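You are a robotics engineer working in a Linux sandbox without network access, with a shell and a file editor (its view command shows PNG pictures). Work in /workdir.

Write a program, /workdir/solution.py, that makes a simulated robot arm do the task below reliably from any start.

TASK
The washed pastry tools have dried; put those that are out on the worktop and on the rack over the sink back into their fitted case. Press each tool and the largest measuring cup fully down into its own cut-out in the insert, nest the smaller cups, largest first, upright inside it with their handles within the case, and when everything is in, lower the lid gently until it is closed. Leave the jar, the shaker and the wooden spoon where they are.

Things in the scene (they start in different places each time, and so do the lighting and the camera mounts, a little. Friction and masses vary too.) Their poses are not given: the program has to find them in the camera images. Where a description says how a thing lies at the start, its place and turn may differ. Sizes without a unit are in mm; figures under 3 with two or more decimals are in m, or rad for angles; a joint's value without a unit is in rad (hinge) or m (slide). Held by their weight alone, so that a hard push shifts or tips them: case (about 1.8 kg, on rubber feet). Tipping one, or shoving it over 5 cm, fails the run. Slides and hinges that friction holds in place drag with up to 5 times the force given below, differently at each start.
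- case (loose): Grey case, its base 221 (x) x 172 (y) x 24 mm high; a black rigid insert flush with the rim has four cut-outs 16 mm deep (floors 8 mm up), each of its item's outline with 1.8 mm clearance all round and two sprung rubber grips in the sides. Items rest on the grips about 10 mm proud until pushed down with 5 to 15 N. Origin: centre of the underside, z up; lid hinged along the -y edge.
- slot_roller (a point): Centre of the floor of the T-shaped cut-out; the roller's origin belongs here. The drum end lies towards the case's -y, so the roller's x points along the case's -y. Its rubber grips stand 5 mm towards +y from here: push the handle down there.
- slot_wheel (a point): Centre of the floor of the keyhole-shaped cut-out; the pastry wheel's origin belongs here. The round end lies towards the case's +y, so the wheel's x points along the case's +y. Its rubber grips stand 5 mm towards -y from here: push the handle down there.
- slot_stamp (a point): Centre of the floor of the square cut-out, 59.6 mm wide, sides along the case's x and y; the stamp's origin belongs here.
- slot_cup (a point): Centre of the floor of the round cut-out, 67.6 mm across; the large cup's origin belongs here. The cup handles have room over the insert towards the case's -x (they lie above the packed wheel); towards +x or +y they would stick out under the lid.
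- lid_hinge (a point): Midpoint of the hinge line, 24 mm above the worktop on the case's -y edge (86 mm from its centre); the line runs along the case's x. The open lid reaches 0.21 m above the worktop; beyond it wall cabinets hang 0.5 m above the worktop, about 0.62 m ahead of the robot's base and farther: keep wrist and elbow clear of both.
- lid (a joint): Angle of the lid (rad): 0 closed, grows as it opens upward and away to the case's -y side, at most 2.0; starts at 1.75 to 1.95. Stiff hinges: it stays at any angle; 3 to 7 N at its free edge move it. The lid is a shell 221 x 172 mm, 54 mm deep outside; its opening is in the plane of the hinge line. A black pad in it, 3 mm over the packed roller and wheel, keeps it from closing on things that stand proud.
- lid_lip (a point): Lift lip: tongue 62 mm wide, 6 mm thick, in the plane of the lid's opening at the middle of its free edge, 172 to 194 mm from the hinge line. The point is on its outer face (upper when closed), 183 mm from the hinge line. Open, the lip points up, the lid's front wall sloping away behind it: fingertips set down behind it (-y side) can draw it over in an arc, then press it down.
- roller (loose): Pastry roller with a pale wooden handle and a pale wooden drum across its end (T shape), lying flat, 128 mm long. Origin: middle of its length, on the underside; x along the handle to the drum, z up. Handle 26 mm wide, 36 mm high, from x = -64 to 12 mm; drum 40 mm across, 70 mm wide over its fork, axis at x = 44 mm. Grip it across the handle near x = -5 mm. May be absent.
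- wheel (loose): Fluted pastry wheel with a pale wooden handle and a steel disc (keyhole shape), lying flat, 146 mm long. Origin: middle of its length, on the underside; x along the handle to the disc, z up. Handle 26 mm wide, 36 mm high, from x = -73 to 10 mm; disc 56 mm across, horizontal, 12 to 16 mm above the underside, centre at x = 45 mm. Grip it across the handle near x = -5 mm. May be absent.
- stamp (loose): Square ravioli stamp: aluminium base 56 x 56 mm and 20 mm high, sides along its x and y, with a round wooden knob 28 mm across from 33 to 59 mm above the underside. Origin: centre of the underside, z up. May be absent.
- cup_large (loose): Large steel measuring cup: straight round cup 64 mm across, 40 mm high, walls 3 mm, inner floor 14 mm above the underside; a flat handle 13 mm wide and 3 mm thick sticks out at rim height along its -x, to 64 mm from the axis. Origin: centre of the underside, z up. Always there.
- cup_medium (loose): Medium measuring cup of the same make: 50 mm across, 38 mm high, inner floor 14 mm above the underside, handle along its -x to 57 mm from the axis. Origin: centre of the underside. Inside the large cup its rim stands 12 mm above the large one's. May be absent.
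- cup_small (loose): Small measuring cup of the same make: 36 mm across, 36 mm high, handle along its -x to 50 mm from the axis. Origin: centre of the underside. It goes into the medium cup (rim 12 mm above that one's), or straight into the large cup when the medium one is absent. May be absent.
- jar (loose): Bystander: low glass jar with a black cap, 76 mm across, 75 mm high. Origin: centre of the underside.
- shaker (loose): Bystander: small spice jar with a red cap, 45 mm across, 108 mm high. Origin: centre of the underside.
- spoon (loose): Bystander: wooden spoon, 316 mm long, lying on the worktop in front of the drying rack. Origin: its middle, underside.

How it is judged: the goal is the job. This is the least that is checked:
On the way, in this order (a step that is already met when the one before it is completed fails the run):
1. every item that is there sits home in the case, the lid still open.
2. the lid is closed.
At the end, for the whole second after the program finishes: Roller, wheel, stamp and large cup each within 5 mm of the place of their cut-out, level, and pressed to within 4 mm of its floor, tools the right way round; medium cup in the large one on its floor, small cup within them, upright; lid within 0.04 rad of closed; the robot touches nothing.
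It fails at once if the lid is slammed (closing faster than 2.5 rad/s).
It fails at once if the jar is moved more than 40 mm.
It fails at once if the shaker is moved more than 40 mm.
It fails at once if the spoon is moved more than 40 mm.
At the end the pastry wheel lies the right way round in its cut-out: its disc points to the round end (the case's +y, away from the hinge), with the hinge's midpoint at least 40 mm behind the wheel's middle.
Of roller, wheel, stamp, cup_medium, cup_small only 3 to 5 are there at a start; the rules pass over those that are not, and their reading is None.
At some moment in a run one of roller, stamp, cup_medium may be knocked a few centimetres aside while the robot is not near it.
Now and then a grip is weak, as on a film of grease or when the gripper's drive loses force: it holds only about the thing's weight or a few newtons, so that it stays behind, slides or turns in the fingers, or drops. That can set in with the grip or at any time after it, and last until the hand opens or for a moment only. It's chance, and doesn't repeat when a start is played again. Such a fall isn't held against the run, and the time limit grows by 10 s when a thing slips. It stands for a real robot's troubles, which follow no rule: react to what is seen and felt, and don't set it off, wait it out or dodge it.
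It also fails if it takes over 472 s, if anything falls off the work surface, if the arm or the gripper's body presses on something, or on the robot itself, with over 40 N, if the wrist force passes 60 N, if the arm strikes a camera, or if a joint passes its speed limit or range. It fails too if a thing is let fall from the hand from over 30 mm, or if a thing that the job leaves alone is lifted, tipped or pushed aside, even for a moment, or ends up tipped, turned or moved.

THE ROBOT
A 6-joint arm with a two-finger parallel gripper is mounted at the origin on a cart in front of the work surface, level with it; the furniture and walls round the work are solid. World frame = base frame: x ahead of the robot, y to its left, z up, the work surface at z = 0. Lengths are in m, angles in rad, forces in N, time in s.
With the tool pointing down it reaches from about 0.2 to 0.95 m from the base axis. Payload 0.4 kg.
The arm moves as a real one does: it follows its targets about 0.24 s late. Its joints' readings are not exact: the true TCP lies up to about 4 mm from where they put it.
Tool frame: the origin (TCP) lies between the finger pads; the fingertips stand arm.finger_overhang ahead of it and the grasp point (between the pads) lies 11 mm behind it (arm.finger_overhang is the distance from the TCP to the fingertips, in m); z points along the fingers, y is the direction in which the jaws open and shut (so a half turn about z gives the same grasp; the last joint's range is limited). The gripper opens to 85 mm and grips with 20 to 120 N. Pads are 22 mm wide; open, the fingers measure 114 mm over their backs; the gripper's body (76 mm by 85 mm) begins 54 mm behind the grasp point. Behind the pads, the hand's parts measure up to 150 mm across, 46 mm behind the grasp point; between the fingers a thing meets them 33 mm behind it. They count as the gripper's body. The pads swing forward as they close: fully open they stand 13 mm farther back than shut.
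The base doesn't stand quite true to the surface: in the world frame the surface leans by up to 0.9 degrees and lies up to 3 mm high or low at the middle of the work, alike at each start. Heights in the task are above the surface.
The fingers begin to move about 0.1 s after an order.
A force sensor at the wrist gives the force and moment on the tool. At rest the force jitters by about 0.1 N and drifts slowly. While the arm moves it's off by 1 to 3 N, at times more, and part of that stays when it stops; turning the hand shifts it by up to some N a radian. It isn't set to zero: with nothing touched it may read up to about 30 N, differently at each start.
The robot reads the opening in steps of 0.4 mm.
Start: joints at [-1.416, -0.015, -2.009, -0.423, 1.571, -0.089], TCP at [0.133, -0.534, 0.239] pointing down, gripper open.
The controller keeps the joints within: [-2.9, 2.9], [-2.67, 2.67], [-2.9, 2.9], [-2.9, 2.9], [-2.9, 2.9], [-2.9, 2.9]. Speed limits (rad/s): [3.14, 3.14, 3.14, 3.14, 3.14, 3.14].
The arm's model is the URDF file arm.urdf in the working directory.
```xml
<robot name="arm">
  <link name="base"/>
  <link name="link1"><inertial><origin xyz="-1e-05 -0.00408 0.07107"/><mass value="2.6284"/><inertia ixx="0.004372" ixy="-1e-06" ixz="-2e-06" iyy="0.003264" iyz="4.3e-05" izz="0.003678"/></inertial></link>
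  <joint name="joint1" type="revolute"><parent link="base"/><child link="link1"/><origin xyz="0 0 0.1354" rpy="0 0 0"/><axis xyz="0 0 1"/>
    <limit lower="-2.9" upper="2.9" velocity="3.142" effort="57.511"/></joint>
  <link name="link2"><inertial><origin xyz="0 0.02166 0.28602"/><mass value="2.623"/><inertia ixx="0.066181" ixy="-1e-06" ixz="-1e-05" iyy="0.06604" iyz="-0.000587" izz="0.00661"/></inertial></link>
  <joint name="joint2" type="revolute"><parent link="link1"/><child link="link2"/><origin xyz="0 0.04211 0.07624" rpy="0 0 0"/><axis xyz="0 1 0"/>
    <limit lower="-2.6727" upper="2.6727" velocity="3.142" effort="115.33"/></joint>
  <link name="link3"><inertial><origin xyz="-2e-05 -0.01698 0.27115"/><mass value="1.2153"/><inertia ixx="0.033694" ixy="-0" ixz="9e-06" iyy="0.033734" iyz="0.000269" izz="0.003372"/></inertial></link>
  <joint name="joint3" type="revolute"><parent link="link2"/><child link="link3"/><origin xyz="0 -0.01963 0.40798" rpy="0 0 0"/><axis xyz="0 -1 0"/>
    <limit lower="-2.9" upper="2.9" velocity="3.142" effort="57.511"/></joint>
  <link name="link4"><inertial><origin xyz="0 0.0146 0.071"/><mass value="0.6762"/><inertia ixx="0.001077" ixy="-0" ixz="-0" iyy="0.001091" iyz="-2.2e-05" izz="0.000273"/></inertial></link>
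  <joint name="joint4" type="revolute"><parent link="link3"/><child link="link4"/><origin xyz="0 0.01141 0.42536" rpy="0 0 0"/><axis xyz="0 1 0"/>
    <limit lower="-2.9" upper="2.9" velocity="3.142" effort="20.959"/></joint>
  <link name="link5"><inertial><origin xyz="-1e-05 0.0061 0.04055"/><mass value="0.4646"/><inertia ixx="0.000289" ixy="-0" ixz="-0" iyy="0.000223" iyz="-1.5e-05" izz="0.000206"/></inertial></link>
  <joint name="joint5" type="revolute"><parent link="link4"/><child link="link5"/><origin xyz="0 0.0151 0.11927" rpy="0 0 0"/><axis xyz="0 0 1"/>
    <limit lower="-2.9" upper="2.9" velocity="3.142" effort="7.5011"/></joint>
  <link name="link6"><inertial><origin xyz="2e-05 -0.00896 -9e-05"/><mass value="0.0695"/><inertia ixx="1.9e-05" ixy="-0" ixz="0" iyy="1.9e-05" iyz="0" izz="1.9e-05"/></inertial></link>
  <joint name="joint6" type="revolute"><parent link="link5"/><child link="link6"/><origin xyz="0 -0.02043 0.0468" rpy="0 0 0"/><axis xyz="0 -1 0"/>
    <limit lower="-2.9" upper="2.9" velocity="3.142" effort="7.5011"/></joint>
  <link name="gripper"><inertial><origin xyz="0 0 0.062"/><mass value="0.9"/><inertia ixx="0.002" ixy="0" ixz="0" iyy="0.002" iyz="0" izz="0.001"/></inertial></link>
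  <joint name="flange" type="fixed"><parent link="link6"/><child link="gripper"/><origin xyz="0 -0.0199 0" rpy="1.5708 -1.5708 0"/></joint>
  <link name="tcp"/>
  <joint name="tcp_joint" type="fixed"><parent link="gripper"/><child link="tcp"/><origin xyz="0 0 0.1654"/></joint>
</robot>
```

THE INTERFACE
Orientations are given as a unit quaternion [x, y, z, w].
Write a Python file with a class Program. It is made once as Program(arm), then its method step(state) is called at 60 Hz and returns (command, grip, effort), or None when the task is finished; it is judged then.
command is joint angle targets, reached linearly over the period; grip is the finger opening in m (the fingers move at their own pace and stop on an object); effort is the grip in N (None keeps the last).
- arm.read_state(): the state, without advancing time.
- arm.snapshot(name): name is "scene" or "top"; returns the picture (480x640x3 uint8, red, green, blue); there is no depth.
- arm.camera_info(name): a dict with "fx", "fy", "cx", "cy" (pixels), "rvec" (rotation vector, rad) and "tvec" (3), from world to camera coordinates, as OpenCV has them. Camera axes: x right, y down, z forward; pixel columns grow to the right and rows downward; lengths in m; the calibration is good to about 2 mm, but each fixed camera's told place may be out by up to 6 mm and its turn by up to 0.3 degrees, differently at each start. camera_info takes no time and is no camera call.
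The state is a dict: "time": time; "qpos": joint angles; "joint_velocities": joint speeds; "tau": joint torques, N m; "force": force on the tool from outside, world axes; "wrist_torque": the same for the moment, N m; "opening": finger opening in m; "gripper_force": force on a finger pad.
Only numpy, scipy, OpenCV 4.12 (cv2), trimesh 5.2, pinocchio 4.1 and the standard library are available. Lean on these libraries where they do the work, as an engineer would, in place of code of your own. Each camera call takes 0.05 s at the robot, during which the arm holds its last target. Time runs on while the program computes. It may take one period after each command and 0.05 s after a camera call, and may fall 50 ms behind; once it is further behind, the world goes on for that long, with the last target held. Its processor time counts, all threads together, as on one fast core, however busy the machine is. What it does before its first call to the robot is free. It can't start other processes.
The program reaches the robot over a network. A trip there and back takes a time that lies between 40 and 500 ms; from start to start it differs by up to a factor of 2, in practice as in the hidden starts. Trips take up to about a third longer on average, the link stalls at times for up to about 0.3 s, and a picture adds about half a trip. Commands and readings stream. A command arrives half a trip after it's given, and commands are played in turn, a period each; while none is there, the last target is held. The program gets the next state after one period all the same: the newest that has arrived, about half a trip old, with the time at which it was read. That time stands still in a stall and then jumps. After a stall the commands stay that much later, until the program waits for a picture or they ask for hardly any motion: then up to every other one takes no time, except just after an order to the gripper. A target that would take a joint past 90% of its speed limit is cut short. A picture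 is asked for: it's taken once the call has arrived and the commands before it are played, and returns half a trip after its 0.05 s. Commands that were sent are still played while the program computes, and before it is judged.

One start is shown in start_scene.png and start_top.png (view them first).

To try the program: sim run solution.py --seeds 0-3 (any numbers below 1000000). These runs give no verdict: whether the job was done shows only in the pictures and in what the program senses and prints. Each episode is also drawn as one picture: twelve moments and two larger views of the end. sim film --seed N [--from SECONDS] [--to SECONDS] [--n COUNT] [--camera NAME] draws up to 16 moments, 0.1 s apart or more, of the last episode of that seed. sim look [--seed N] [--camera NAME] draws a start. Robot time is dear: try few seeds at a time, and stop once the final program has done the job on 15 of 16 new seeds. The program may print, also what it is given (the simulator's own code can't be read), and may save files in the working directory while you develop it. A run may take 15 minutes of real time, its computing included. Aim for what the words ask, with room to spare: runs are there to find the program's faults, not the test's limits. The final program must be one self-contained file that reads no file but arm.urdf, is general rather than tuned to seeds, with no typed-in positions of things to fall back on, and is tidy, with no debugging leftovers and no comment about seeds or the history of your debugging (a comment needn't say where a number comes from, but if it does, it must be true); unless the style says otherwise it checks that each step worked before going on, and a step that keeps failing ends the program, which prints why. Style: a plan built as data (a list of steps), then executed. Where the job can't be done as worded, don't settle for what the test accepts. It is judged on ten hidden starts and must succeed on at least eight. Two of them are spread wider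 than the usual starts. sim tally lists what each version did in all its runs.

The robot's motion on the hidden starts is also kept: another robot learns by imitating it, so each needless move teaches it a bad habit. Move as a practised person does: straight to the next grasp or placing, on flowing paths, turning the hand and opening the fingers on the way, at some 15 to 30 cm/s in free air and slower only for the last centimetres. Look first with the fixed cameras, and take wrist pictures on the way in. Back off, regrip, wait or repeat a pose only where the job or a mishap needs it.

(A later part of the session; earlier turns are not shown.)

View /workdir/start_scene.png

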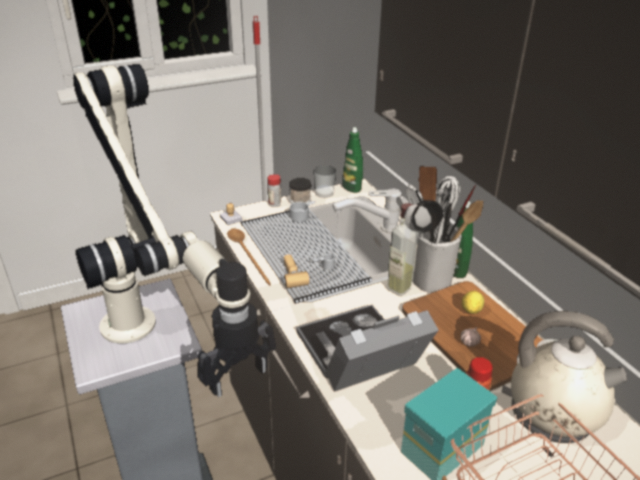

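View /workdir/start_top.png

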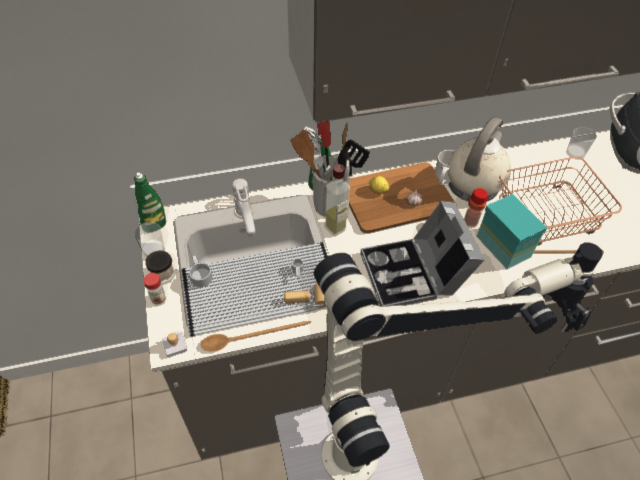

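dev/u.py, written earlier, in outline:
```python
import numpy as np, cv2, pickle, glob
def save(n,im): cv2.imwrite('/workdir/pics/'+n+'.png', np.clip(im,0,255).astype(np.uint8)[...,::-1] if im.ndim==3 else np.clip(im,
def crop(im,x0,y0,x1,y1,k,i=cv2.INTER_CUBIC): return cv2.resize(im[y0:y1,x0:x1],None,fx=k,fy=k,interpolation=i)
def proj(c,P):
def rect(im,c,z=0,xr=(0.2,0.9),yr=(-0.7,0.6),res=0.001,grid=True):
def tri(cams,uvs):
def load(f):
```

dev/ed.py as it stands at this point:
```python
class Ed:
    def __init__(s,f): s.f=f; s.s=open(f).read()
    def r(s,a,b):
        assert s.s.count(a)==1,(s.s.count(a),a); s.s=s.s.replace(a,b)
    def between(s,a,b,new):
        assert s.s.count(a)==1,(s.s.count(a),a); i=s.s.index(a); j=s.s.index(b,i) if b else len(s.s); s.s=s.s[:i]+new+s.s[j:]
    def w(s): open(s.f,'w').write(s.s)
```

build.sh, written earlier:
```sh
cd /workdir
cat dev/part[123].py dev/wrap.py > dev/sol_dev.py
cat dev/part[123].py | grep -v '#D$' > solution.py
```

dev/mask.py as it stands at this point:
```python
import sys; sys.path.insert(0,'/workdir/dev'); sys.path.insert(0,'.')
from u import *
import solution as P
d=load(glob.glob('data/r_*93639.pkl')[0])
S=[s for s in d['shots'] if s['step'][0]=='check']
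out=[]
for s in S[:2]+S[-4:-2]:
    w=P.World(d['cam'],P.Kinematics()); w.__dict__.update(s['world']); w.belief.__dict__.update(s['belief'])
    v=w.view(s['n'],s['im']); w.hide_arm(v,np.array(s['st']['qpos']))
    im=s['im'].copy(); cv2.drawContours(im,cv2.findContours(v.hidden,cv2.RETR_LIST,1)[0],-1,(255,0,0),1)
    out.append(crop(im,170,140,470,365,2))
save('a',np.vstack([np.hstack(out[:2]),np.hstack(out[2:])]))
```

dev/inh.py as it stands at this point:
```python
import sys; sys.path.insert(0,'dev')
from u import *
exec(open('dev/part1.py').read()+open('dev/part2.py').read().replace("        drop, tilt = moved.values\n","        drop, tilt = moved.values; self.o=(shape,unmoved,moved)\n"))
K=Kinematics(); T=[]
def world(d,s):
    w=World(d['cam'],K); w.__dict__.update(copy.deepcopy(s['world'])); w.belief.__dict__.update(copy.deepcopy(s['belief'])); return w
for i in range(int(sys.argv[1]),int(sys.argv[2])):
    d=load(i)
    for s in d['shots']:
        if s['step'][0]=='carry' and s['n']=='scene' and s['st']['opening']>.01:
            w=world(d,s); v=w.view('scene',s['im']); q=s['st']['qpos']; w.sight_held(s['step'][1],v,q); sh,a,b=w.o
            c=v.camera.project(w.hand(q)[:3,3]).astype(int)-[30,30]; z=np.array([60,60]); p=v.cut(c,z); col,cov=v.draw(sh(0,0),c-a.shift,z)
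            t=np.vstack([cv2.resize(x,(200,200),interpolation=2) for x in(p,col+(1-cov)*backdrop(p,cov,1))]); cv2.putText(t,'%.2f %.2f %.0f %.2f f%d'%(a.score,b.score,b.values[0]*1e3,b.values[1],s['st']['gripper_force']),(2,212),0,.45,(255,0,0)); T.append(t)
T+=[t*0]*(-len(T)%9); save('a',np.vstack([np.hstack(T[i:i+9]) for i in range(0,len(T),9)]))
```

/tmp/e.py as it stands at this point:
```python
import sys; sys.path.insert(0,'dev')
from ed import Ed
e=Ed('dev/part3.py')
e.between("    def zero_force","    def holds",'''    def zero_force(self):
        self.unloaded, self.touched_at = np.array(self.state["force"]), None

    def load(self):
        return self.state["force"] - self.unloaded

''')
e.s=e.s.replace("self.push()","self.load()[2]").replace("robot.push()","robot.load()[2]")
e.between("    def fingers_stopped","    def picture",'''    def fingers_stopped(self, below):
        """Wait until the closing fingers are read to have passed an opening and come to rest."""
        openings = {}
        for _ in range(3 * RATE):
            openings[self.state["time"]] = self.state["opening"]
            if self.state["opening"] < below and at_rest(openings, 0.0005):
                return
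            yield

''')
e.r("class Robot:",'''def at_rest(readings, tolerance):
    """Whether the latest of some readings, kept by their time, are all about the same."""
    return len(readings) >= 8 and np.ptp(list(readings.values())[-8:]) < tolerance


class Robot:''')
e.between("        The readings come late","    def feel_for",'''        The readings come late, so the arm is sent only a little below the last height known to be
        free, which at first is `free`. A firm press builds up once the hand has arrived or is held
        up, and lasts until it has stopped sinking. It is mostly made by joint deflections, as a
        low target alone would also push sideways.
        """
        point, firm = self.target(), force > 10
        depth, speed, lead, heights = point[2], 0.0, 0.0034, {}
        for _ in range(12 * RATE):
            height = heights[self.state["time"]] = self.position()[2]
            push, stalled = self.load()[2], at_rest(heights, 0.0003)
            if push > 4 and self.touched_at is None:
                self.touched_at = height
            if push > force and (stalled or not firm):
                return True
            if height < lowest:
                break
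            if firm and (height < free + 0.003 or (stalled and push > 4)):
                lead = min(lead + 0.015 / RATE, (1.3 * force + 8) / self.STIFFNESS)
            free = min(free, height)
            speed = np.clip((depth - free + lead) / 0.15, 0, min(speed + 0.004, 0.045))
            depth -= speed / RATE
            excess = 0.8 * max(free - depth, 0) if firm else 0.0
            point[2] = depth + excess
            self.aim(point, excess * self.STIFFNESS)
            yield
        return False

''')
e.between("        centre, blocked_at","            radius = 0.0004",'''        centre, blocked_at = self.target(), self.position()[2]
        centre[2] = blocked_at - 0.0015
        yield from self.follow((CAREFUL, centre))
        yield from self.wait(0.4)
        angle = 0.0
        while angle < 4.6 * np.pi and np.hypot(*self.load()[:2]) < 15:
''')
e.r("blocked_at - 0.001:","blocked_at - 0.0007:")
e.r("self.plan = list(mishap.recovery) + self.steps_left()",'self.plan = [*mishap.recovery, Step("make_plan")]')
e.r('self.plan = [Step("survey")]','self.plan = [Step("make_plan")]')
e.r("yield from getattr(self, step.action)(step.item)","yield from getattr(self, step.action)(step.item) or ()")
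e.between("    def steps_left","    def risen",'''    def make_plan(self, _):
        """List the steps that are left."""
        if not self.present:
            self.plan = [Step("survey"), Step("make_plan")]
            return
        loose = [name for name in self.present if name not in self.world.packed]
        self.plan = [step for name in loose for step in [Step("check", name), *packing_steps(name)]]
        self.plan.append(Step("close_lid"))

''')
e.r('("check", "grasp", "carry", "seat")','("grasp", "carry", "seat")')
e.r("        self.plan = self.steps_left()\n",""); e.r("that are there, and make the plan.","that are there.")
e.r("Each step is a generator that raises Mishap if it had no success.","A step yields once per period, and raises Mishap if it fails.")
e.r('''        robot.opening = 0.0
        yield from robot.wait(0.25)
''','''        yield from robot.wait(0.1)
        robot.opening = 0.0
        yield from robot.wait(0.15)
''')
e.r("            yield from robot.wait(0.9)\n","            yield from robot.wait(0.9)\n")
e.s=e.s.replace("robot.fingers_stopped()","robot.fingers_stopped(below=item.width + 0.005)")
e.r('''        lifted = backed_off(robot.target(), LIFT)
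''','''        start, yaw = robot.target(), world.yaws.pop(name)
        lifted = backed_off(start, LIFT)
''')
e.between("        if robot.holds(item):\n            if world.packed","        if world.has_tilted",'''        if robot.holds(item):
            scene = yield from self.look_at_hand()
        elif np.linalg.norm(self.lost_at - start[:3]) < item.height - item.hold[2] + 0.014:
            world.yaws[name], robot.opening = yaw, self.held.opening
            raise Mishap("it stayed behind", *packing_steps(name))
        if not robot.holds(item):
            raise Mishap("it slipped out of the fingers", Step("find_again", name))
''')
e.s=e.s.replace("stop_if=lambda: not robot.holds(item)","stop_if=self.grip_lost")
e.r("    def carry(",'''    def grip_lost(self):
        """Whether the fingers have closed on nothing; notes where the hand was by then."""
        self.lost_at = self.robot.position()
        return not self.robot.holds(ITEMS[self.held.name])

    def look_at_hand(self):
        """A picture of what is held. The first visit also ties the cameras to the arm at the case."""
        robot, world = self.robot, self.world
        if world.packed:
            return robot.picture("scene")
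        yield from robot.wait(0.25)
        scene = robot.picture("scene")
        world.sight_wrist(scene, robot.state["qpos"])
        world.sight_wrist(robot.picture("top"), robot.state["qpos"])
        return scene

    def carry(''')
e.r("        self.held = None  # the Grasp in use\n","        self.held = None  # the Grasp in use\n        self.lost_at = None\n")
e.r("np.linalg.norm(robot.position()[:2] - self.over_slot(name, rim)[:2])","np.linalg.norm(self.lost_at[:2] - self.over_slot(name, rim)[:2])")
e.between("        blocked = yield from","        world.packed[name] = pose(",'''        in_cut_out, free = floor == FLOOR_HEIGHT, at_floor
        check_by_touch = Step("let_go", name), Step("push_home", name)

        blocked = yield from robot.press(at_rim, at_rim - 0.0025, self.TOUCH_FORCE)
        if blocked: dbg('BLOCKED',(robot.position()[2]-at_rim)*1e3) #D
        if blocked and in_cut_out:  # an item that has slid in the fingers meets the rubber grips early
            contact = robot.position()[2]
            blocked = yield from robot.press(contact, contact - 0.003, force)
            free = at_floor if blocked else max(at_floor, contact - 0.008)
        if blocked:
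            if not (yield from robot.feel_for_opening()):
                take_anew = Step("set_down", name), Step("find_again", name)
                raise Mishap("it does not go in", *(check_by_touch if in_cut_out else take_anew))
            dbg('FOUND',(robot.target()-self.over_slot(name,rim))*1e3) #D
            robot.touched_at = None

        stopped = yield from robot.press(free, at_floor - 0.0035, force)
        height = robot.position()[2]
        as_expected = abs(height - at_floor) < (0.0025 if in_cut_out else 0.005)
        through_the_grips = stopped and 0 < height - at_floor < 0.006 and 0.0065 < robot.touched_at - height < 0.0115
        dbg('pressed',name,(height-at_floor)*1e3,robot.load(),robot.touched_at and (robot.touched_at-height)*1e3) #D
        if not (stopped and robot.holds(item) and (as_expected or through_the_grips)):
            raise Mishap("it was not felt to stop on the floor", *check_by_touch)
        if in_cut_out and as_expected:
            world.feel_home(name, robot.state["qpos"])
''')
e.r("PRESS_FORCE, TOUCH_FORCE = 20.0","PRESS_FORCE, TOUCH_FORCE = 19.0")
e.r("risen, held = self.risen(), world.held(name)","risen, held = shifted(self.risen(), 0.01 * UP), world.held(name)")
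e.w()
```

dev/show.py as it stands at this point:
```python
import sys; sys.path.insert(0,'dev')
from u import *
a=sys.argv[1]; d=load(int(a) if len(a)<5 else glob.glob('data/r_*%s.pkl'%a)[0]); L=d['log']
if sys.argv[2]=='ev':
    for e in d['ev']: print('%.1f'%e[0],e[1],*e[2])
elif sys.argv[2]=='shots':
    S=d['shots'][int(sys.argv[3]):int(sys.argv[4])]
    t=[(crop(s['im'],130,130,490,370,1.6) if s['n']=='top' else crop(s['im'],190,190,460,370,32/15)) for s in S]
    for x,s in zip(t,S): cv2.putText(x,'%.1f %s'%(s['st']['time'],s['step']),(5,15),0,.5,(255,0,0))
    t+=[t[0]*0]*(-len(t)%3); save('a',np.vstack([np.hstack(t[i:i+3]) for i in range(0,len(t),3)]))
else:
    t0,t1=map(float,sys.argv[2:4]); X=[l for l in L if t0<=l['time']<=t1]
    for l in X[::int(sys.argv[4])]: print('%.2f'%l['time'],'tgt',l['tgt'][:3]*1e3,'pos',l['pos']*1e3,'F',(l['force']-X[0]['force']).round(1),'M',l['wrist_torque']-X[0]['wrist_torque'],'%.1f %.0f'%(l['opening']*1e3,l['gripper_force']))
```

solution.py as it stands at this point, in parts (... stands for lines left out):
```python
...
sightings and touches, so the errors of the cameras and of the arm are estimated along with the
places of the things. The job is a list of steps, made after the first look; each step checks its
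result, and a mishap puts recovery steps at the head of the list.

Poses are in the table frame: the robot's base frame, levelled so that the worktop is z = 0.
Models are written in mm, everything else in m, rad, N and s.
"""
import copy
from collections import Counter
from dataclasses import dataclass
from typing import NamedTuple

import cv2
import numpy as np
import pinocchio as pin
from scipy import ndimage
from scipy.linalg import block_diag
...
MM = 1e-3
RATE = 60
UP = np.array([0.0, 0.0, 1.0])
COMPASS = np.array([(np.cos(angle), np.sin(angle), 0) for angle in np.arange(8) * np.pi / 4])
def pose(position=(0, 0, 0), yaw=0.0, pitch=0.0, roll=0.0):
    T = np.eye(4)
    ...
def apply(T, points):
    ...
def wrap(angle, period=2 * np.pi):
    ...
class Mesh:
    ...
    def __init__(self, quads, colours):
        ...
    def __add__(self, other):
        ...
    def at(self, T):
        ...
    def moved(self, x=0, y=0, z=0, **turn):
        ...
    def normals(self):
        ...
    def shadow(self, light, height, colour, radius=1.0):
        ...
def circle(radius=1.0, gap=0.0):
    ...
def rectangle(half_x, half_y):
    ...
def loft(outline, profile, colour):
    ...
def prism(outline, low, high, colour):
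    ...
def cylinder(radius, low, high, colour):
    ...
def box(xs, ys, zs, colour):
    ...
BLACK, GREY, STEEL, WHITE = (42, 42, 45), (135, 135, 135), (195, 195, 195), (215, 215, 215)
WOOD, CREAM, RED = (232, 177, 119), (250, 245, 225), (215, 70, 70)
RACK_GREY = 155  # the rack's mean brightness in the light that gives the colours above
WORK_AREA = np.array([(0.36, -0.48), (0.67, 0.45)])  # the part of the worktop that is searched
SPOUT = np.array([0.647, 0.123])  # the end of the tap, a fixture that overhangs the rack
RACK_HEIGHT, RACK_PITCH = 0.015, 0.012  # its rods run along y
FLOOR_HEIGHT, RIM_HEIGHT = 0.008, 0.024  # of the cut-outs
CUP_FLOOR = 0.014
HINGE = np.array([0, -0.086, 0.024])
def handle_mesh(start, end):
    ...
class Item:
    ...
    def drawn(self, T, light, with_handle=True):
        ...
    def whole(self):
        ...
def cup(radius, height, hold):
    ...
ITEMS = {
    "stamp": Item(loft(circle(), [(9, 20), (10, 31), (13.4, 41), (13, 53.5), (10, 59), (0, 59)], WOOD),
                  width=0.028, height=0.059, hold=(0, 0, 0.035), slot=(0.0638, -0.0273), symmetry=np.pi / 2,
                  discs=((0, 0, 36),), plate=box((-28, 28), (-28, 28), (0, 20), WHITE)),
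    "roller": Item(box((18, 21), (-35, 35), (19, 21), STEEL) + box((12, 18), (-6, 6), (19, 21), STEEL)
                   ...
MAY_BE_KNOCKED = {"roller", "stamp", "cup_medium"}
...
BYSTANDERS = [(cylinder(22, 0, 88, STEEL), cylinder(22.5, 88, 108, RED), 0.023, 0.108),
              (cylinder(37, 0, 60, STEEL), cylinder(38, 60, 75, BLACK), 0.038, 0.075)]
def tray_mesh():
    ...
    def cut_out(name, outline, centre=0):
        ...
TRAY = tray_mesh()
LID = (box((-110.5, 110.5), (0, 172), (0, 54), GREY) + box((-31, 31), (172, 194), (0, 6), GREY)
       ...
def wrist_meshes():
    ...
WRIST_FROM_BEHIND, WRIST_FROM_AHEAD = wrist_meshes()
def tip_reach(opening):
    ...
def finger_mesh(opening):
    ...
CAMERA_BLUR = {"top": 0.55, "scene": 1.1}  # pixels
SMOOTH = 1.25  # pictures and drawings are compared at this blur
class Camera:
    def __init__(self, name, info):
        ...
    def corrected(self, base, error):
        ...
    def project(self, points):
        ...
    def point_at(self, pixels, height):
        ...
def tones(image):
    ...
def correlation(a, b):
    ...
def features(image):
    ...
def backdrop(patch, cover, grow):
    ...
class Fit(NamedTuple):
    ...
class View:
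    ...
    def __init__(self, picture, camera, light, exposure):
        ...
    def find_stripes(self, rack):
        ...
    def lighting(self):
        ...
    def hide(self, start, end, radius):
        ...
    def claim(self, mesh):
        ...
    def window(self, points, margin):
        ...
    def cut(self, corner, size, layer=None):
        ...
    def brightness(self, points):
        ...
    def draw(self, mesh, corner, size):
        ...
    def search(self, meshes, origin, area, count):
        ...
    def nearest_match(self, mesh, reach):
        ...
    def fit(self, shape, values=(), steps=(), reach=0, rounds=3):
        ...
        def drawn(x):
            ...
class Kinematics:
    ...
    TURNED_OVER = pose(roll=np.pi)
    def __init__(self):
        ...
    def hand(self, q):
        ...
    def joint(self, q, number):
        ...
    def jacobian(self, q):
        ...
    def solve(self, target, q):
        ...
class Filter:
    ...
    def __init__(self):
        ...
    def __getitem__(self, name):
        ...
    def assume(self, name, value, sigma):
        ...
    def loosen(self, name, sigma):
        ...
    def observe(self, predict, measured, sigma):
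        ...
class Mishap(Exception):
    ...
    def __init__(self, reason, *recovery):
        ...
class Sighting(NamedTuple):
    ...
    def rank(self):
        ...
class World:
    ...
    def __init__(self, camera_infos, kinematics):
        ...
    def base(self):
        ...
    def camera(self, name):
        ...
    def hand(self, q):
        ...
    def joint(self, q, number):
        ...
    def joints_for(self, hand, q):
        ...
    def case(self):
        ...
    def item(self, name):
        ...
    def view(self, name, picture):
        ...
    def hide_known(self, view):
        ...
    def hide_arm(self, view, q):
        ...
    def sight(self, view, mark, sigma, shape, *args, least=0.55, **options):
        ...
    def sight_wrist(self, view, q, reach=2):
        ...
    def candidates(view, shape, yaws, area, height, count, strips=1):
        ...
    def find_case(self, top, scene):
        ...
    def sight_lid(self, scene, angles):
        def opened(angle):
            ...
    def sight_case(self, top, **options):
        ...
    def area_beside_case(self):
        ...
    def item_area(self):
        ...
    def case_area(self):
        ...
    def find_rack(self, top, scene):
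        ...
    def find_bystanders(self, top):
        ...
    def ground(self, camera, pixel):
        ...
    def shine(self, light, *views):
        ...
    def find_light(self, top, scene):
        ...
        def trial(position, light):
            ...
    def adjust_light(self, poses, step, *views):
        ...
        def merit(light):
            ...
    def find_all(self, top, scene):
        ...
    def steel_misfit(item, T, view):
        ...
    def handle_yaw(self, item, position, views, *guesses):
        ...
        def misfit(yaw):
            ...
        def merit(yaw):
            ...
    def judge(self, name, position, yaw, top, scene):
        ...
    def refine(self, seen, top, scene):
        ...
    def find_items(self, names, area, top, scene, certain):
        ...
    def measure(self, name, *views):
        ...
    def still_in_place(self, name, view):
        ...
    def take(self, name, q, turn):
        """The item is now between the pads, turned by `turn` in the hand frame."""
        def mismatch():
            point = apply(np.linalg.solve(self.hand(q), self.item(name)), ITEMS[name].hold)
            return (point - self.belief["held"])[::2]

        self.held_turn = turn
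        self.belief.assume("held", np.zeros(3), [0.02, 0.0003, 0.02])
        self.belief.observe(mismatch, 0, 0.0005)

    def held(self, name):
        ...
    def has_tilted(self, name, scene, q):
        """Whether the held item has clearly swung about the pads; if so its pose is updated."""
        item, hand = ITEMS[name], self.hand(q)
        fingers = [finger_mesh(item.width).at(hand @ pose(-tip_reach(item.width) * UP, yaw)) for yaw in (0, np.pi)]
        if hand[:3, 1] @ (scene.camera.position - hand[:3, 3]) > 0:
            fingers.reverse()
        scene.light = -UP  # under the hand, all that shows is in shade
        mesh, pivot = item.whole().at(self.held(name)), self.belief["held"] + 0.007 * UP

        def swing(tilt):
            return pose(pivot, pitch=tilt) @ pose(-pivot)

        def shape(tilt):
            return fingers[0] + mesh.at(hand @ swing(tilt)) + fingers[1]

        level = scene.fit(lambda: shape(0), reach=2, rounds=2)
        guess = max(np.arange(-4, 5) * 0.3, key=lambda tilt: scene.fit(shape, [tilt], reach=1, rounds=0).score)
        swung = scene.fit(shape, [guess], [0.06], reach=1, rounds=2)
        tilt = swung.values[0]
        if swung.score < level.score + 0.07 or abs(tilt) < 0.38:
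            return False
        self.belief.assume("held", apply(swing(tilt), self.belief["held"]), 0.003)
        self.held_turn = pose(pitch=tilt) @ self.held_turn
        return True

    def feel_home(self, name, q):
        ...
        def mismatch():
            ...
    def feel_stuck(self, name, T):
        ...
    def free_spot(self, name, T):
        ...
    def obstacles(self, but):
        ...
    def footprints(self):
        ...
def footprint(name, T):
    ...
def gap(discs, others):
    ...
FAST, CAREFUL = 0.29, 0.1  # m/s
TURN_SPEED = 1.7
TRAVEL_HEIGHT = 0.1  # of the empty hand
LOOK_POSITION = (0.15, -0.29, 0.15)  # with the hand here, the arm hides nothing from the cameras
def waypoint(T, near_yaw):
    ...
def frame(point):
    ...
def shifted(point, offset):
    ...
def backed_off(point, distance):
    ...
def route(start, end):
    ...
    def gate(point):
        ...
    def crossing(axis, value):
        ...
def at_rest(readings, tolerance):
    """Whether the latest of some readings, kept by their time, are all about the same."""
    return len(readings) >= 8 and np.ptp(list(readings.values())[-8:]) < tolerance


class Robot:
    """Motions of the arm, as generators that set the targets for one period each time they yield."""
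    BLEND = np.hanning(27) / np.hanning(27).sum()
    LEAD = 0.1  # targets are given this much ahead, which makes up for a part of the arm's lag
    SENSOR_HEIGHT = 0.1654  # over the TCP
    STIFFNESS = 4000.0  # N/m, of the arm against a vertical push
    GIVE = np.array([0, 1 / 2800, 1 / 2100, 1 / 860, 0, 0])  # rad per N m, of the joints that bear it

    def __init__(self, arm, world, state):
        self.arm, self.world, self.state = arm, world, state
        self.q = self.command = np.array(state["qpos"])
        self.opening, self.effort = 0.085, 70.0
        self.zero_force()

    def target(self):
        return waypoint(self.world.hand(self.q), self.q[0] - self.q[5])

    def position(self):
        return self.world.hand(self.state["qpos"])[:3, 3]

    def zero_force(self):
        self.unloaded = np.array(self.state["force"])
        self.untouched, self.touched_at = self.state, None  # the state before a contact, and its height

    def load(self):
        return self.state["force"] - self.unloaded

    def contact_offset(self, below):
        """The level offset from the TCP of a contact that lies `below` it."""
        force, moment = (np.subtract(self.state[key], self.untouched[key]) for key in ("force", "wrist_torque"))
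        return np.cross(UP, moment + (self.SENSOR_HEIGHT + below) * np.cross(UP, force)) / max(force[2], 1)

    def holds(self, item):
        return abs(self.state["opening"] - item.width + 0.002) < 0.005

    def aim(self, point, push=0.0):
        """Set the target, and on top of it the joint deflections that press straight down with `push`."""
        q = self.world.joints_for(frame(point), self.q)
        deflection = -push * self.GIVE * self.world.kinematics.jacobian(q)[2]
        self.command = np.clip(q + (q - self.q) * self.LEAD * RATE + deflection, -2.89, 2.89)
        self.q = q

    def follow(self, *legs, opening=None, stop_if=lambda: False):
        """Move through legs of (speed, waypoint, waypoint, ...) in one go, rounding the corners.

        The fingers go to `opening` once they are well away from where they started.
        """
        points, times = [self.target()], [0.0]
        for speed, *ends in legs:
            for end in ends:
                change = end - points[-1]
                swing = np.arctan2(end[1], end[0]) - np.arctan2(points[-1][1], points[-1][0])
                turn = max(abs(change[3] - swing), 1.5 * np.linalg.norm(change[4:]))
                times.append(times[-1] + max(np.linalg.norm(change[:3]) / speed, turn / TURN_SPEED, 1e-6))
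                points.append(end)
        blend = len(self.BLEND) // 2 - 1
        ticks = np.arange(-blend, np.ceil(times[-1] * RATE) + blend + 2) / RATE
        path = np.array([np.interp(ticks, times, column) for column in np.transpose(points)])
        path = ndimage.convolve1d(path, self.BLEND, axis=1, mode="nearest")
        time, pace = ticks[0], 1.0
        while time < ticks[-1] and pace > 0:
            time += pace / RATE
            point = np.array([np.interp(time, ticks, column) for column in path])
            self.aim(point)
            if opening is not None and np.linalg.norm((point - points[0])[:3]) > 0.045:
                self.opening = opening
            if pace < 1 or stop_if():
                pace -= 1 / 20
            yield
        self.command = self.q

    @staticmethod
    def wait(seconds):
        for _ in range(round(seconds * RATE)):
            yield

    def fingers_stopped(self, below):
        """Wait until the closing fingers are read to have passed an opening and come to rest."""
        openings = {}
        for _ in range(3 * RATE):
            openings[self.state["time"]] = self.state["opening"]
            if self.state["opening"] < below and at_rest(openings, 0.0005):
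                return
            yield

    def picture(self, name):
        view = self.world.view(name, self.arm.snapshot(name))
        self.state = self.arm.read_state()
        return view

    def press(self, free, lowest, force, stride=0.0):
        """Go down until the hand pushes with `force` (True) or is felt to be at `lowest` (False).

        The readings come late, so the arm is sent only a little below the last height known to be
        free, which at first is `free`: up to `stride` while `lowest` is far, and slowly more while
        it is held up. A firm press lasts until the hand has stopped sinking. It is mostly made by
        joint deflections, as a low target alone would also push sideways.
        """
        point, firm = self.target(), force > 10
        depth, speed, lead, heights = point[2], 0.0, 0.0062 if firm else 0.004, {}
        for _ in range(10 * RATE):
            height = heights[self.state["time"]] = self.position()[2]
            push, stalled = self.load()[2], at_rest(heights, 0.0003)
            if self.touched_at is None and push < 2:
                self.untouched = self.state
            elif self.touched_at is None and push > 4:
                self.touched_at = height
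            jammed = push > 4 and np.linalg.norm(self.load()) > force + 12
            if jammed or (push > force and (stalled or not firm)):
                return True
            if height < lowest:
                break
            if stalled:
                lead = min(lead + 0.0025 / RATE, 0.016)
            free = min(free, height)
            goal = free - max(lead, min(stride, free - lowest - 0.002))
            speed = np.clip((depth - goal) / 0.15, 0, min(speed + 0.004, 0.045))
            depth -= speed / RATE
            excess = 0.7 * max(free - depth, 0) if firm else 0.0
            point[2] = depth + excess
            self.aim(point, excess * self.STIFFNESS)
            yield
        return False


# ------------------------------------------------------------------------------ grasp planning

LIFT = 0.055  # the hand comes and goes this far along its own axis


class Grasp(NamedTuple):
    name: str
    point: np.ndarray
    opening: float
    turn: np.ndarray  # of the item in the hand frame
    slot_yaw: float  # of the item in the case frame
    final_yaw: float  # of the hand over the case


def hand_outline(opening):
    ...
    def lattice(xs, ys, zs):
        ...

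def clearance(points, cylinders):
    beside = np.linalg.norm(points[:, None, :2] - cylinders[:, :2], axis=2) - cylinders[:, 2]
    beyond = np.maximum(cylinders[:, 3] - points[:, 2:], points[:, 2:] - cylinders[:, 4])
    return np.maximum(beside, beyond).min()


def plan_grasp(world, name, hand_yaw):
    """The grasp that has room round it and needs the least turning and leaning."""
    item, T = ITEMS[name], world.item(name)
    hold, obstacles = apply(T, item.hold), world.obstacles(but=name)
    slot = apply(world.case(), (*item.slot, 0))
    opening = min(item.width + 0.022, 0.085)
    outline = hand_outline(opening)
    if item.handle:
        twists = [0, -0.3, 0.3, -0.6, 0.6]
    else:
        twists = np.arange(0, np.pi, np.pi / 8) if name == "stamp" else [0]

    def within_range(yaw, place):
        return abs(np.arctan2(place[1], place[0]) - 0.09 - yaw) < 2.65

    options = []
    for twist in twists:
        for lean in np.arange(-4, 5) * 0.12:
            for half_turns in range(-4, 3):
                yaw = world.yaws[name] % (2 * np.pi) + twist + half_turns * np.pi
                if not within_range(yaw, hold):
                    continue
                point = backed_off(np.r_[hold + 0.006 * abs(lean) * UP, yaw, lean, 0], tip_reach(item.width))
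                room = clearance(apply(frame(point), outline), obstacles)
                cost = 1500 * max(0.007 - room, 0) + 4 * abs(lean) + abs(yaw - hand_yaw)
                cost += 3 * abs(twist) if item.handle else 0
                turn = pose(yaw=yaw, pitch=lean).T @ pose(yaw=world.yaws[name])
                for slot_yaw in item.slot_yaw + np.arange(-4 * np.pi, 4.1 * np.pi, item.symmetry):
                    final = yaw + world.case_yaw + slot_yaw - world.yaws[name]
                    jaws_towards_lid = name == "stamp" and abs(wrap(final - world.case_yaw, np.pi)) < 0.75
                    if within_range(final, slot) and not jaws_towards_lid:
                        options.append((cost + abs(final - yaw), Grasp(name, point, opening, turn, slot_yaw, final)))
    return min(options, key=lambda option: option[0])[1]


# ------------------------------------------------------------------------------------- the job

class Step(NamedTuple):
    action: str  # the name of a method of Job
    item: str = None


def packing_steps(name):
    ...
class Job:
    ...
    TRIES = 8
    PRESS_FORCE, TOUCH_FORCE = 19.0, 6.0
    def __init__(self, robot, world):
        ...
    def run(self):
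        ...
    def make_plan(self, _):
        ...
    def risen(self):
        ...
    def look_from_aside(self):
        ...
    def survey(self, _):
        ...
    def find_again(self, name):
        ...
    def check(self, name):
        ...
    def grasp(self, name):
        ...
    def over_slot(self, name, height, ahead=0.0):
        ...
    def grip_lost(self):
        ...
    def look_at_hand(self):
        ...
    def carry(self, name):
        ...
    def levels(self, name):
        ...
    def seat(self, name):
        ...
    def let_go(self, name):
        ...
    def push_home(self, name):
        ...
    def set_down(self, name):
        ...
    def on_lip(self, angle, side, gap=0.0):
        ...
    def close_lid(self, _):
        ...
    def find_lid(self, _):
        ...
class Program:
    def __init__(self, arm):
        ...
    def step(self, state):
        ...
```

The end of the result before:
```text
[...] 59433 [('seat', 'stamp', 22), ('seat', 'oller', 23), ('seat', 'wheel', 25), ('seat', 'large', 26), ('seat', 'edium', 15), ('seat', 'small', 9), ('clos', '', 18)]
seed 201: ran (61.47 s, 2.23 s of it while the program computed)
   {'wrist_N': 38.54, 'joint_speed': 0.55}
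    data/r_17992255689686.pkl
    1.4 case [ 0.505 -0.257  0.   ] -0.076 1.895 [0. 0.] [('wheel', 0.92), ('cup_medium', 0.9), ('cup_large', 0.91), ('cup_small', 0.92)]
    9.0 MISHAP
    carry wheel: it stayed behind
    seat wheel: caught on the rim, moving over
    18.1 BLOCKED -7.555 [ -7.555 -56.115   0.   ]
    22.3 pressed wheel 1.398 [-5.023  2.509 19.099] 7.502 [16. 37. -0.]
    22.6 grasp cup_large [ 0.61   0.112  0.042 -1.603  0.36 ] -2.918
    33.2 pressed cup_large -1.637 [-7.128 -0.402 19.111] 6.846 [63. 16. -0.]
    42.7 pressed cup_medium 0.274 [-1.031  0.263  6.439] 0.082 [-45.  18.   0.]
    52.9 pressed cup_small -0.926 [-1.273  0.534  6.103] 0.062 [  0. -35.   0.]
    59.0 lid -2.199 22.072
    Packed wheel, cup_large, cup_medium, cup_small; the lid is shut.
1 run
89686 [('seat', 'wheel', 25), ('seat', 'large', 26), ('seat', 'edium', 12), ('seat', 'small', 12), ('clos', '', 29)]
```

```bash
cd /workdir && python3 - <<'E'
import sys; sys.path.insert(0,'/workdir/dev')
from u import *
exec(open('dev/part1.py').read()+open('dev/part2.py').read())
d=load(glob.glob('data/r_*59433.pkl')[0]); e=load(glob.glob('data/r_*57931.pkl')[0]); f=load(glob.glob('data/r_*55070.pkl')[0])
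T=[s for s in d['shots'] if s['n']=='top' and s['step'] in (('check','roller'),('grasp','roller'),('check','wheel'))]
r1=np.hstack([crop(s['im'],180,235,280,325,4) for s in T[:3]]); r2=[];r3=[]
for x in (d,e,f):
    s=[s for s in x['shots'] if s['n']=='scene' and s['step']==('carry','stamp')][0]
    w=World(x['cam'],Kinematics()); w.__dict__.update(s['world']); w.belief.__dict__.update(s['belief']); v=w.view('scene',s['im']); q=np.array(s['st']['qpos'])
    w.has_tilted('stamp',v,q); sh,l,sw=w.o; print(l,sw)
    c=v.camera.project(w.hand(q)[:3,3]).astype(int)-(25,15); sz=np.array([50,50]); col,cov=v.draw(sh(0),c,sz); pa=v.cut(c,sz)
    r2.append(crop(s['im'],*c,*(c+50),8)); r3.append(cv2.resize((col+(1-cov)*backdrop(pa,cov,1))[...,:3],None,fx=8,fy=8))
save('a',np.vstack([r1,np.hstack(r2),np.hstack(r3)]))
E
```

View /workdir/pics/a.png

```text
Fit(score=0.6682223379611969, evidence=26.598390579223633, shift=array([ 0.18, -0.8 ]), values=array([], dtype=float64)) Fit(score=0.7179950773715973, evidence=27.046127319335938, shift=array([-0.07, -1.63]), values=array([1.15]))
Fit(score=0.5592601001262665, evidence=21.442272186279297, shift=array([ 0.38, -0.23]), values=array([], dtype=float64)) Fit(score=0.6392490565776825, evidence=22.080463409423828, shift=array([ 0.32, -1.33]), values=array([1.18]))
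Fit(score=0.8179484605789185, evidence=35.739715576171875, shift=array([-1.39,  0.01]), values=array([], dtype=float64)) Fit(score=0.8073762953281403, evidence=35.196346282958984, shift=array([-1.21,  0.1 ]), values=array([-0.88]))
```

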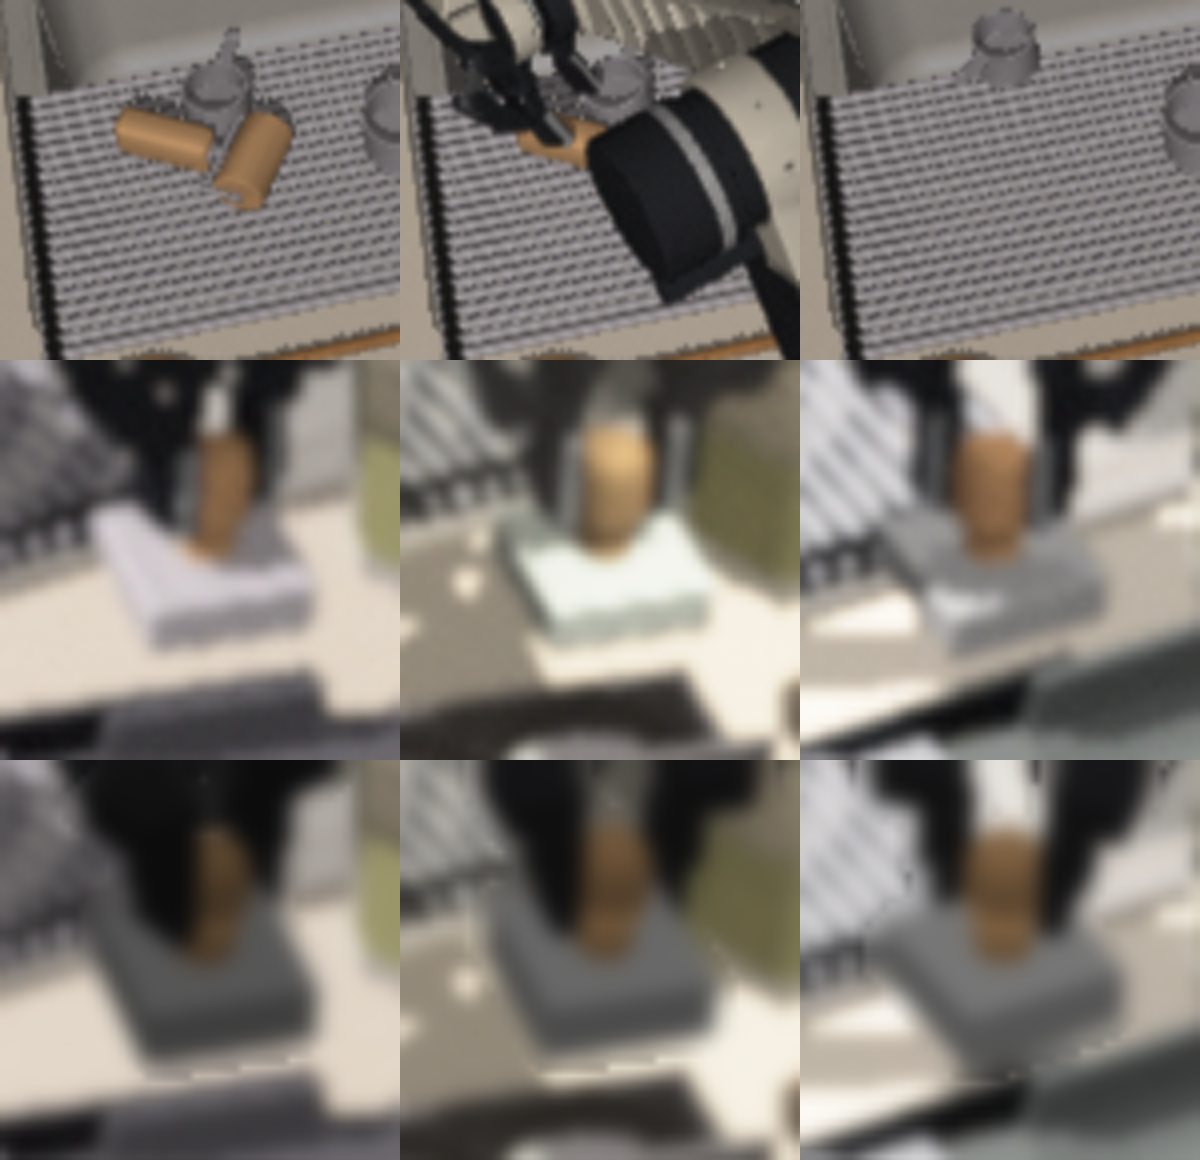

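```bash
cd /workdir && python3 - <<'E'
import sys; sys.path.insert(0,'dev')
from ed import Ed
e=Ed('dev/part2.py')
e.r("        scene.light = -UP  # under the hand, all that shows is in shade\n","")
e.r('''        level = scene.fit(lambda: shape(0), reach=2, rounds=2)
''','''        def level_fit(light):
            scene.light = light
            return scene.fit(lambda: shape(0), reach=2, rounds=2), light

        in_shade, lit = level_fit(-UP), level_fit(self.light)
        level, scene.light = max(in_shade, lit, key=lambda result: result[0].score)
''')
e.r("[0.02, 0.0003, 0.02]","[0.05, 0.0003, 0.05]")
e.r('''pivot = item.whole().at(self.held(name)), self.belief["held"] + 0.007 * UP''','''pivot = item.whole().at(self.held(name)), (0.007 - tip_reach(item.width)) * UP''')
e.w()
e=Ed('dev/part3.py')
e.r('''        return np.cross(UP, moment + (self.SENSOR_HEIGHT + below) * np.cross(UP, force)) / max(force[2], 1)
''','''        sensor = self.SENSOR_HEIGHT * self.world.hand(self.q)[:3, 2] + below * UP
        return np.cross(UP, moment + np.cross(sensor, force)) / max(force[2], 1)
''')
e.between("def plan_grasp","# ------------------------------------------------------------------------------------- the job",'''def grasp_options(world, name, hand_yaw, margin, slide):
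    """(cost, Grasp) with the fingers `margin` wider than the item, and `slide` along its handle."""
    item, T = ITEMS[name], world.item(name)
    hold, obstacles = apply(T, item.hold) - slide * T[:3, 0], world.obstacles(but=name)
    slot = apply(world.case(), (*item.slot, 0))
    opening = min(item.width + margin, 0.085)
    outline = hand_outline(opening)
    if item.handle:
        twists = [0, -0.3, 0.3, -0.6, 0.6]
    else:
        twists = np.arange(0, np.pi, np.pi / 8) if name == "stamp" else [0]

    def within_range(yaw, place):
        return abs(np.arctan2(place[1], place[0]) - 0.09 - yaw) < 2.65

    for twist, lean, half_turns in itertools.product(twists, np.arange(-4, 5) * 0.12, range(-4, 3)):
        yaw = world.yaws[name] % (2 * np.pi) + twist + half_turns * np.pi
        if not within_range(yaw, hold):
            continue
        point = backed_off(np.r_[hold + 0.006 * abs(lean) * UP, yaw, lean, 0], tip_reach(item.width))
        room = clearance(apply(frame(point), outline), obstacles)
        awkwardness = 1500 * max(0.007 - room, 0) + 4 * abs(lean) + 60 * (0.022 - margin + slide)
        cost = awkwardness + abs(yaw - hand_yaw) + (3 * abs(twist) if item.handle else 0)
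        turn = pose(yaw=yaw, pitch=lean).T @ pose(yaw=world.yaws[name])
        for slot_yaw in item.slot_yaw + np.arange(-4 * np.pi, 4.1 * np.pi, item.symmetry):
            final = yaw + world.case_yaw + slot_yaw - world.yaws[name]
            jaws_towards_lid = name == "stamp" and abs(wrap(final - world.case_yaw, np.pi)) < 0.75
            if within_range(final, slot) and not jaws_towards_lid:
                yield cost + abs(final - yaw), Grasp(name, point, opening, turn, slot_yaw, final, awkwardness)


def plan_grasp(world, name, hand_yaw):
    """The grasp that has room round it and needs the least turning and leaning."""
    slides = (0, 0.012, 0.024) if name in ("roller", "wheel") else (0,)
    options = []
    for margin, slide in [(0.022, 0), *((0.012, slide) for slide in slides)]:
        options += grasp_options(world, name, hand_yaw, margin, slide)
        _, best = min(options, key=lambda option: option[0])
        if best.awkwardness < 0.6:
            break
    return best


''')
e.r("    final_yaw: float  # of the hand over the case\n","    final_yaw: float  # of the hand over the case\n    awkwardness: float  # 0 for an upright grasp with room all round\n")
e.w()
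e=Ed('dev/part1.py'); e.r("import copy\n","import copy\nimport itertools\n"); e.w()
E
sh dev/build.sh; python3 -m pyflakes solution.py; awk 'length>120{print FILENAME":"FNR": "length}' solution.py; cat > dev/inh.py <<'E'
import sys; sys.path.insert(0,'/workdir/dev')
from u import *
exec(open('dev/part1.py').read()+open('dev/part2.py').read()+open('dev/part3.py').read())
def W(x,s):
    w=World(x['cam'],Kinematics()); w.__dict__.update(s['world']); w.belief.__dict__.update(s['belief']); return w
for k in '93639 89114 88213 55838 55447 55598 55070 59433 57931 89686'.split():
    x=load(glob.glob('data/r_*%s.pkl'%k)[0]); print(k,end=' ')
    for s in x['shots']:
        if s['n']=='scene' and s['step'][0]=='carry':
            w=W(x,s); r=w.has_tilted(s['step'][1],w.view('scene',s['im']),np.array(s['st']['qpos'])); _,l,sw=w.o
            print('%s %.2f%+.2f %.1f%s |'%(s['step'][1][-5:],l.score,sw.score-l.score,sw.values[0],'!!!'*r),end=' ')
    print()
x=load(glob.glob('data/r_*59433.pkl')[0]); s=[s for s in x['shots'] if s['step']==('grasp','roller')][0]; w=W(x,s); g=plan_grasp(w,'roller',-2); print(g.point,g.opening,g.awkwardness)
E
python3 dev/inh.py
```

```text
93639 wheel 0.75+0.05 -0.3 | oller 0.80-0.00 0.0 | large 0.81+0.00 -0.0 | edium 0.85+0.00 0.0 | 
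89114 wheel 0.81-0.00 -0.0 | oller 0.79+0.00 -0.0 | stamp 0.80+0.00 0.1 | large 0.78-0.00 -0.0 | small 0.79-0.00 -0.0 | 
88213 oller 0.80+0.00 0.0 | large 0.80+0.03 0.3 | edium 0.81+0.01 -0.0 | small 0.83-0.00 -0.0 | 
55838 wheel 0.86-0.00 -0.0 | oller 0.81-0.00 0.0 | large 0.81+0.01 -0.0 | edium 0.80+0.01 0.0 | 
55447 wheel 0.76+0.00 -0.0 | oller 0.82+0.01 -0.0 | large 0.83+0.00 0.0 | edium 0.81+0.01 0.0 | small 0.84+0.00 0.0 | 
55598 wheel 0.79+0.00 0.0 | stamp 0.84+0.02 -0.2 | large 0.85+0.00 0.0 | edium 0.84+0.00 0.0 | small 0.83+0.00 -0.0 | 
55070 wheel 0.88-0.00 -0.0 | oller 0.81+0.00 0.0 | stamp 0.82-0.01 -0.9 | large 0.80+0.01 0.1 | edium 0.77+0.00 -0.0 | small 0.85-0.00 -0.0 | 
59433 stamp 0.76+0.01 0.2 | oller 0.71+0.01 0.1 | wheel 0.82+0.01 0.0 | large 0.77+0.02 0.3 | edium 0.86-0.00 0.0 | small 0.71+0.04 -0.2 | 
57931 stamp 0.80+0.00 0.1 | stamp 0.80+0.01 0.1 | stamp 0.79+0.02 0.2 | oller 0.76+0.04 -0.1 | wheel 0.81+0.01 -0.0 | large 0.73+0.02 0.1 | edium 0.74+0.01 -0.1 | small 0.76+0.01 -0.1 | 
89686 wheel 0.83-0.00 -0.0 | large 0.82+0.00 0.0 | edium 0.81+0.00 0.0 | small 0.80+0.00 0.0 | 
[ 0.59  0.24  0.04 -2.11  0.    0.  ] 0.038 21.590101467040977
```

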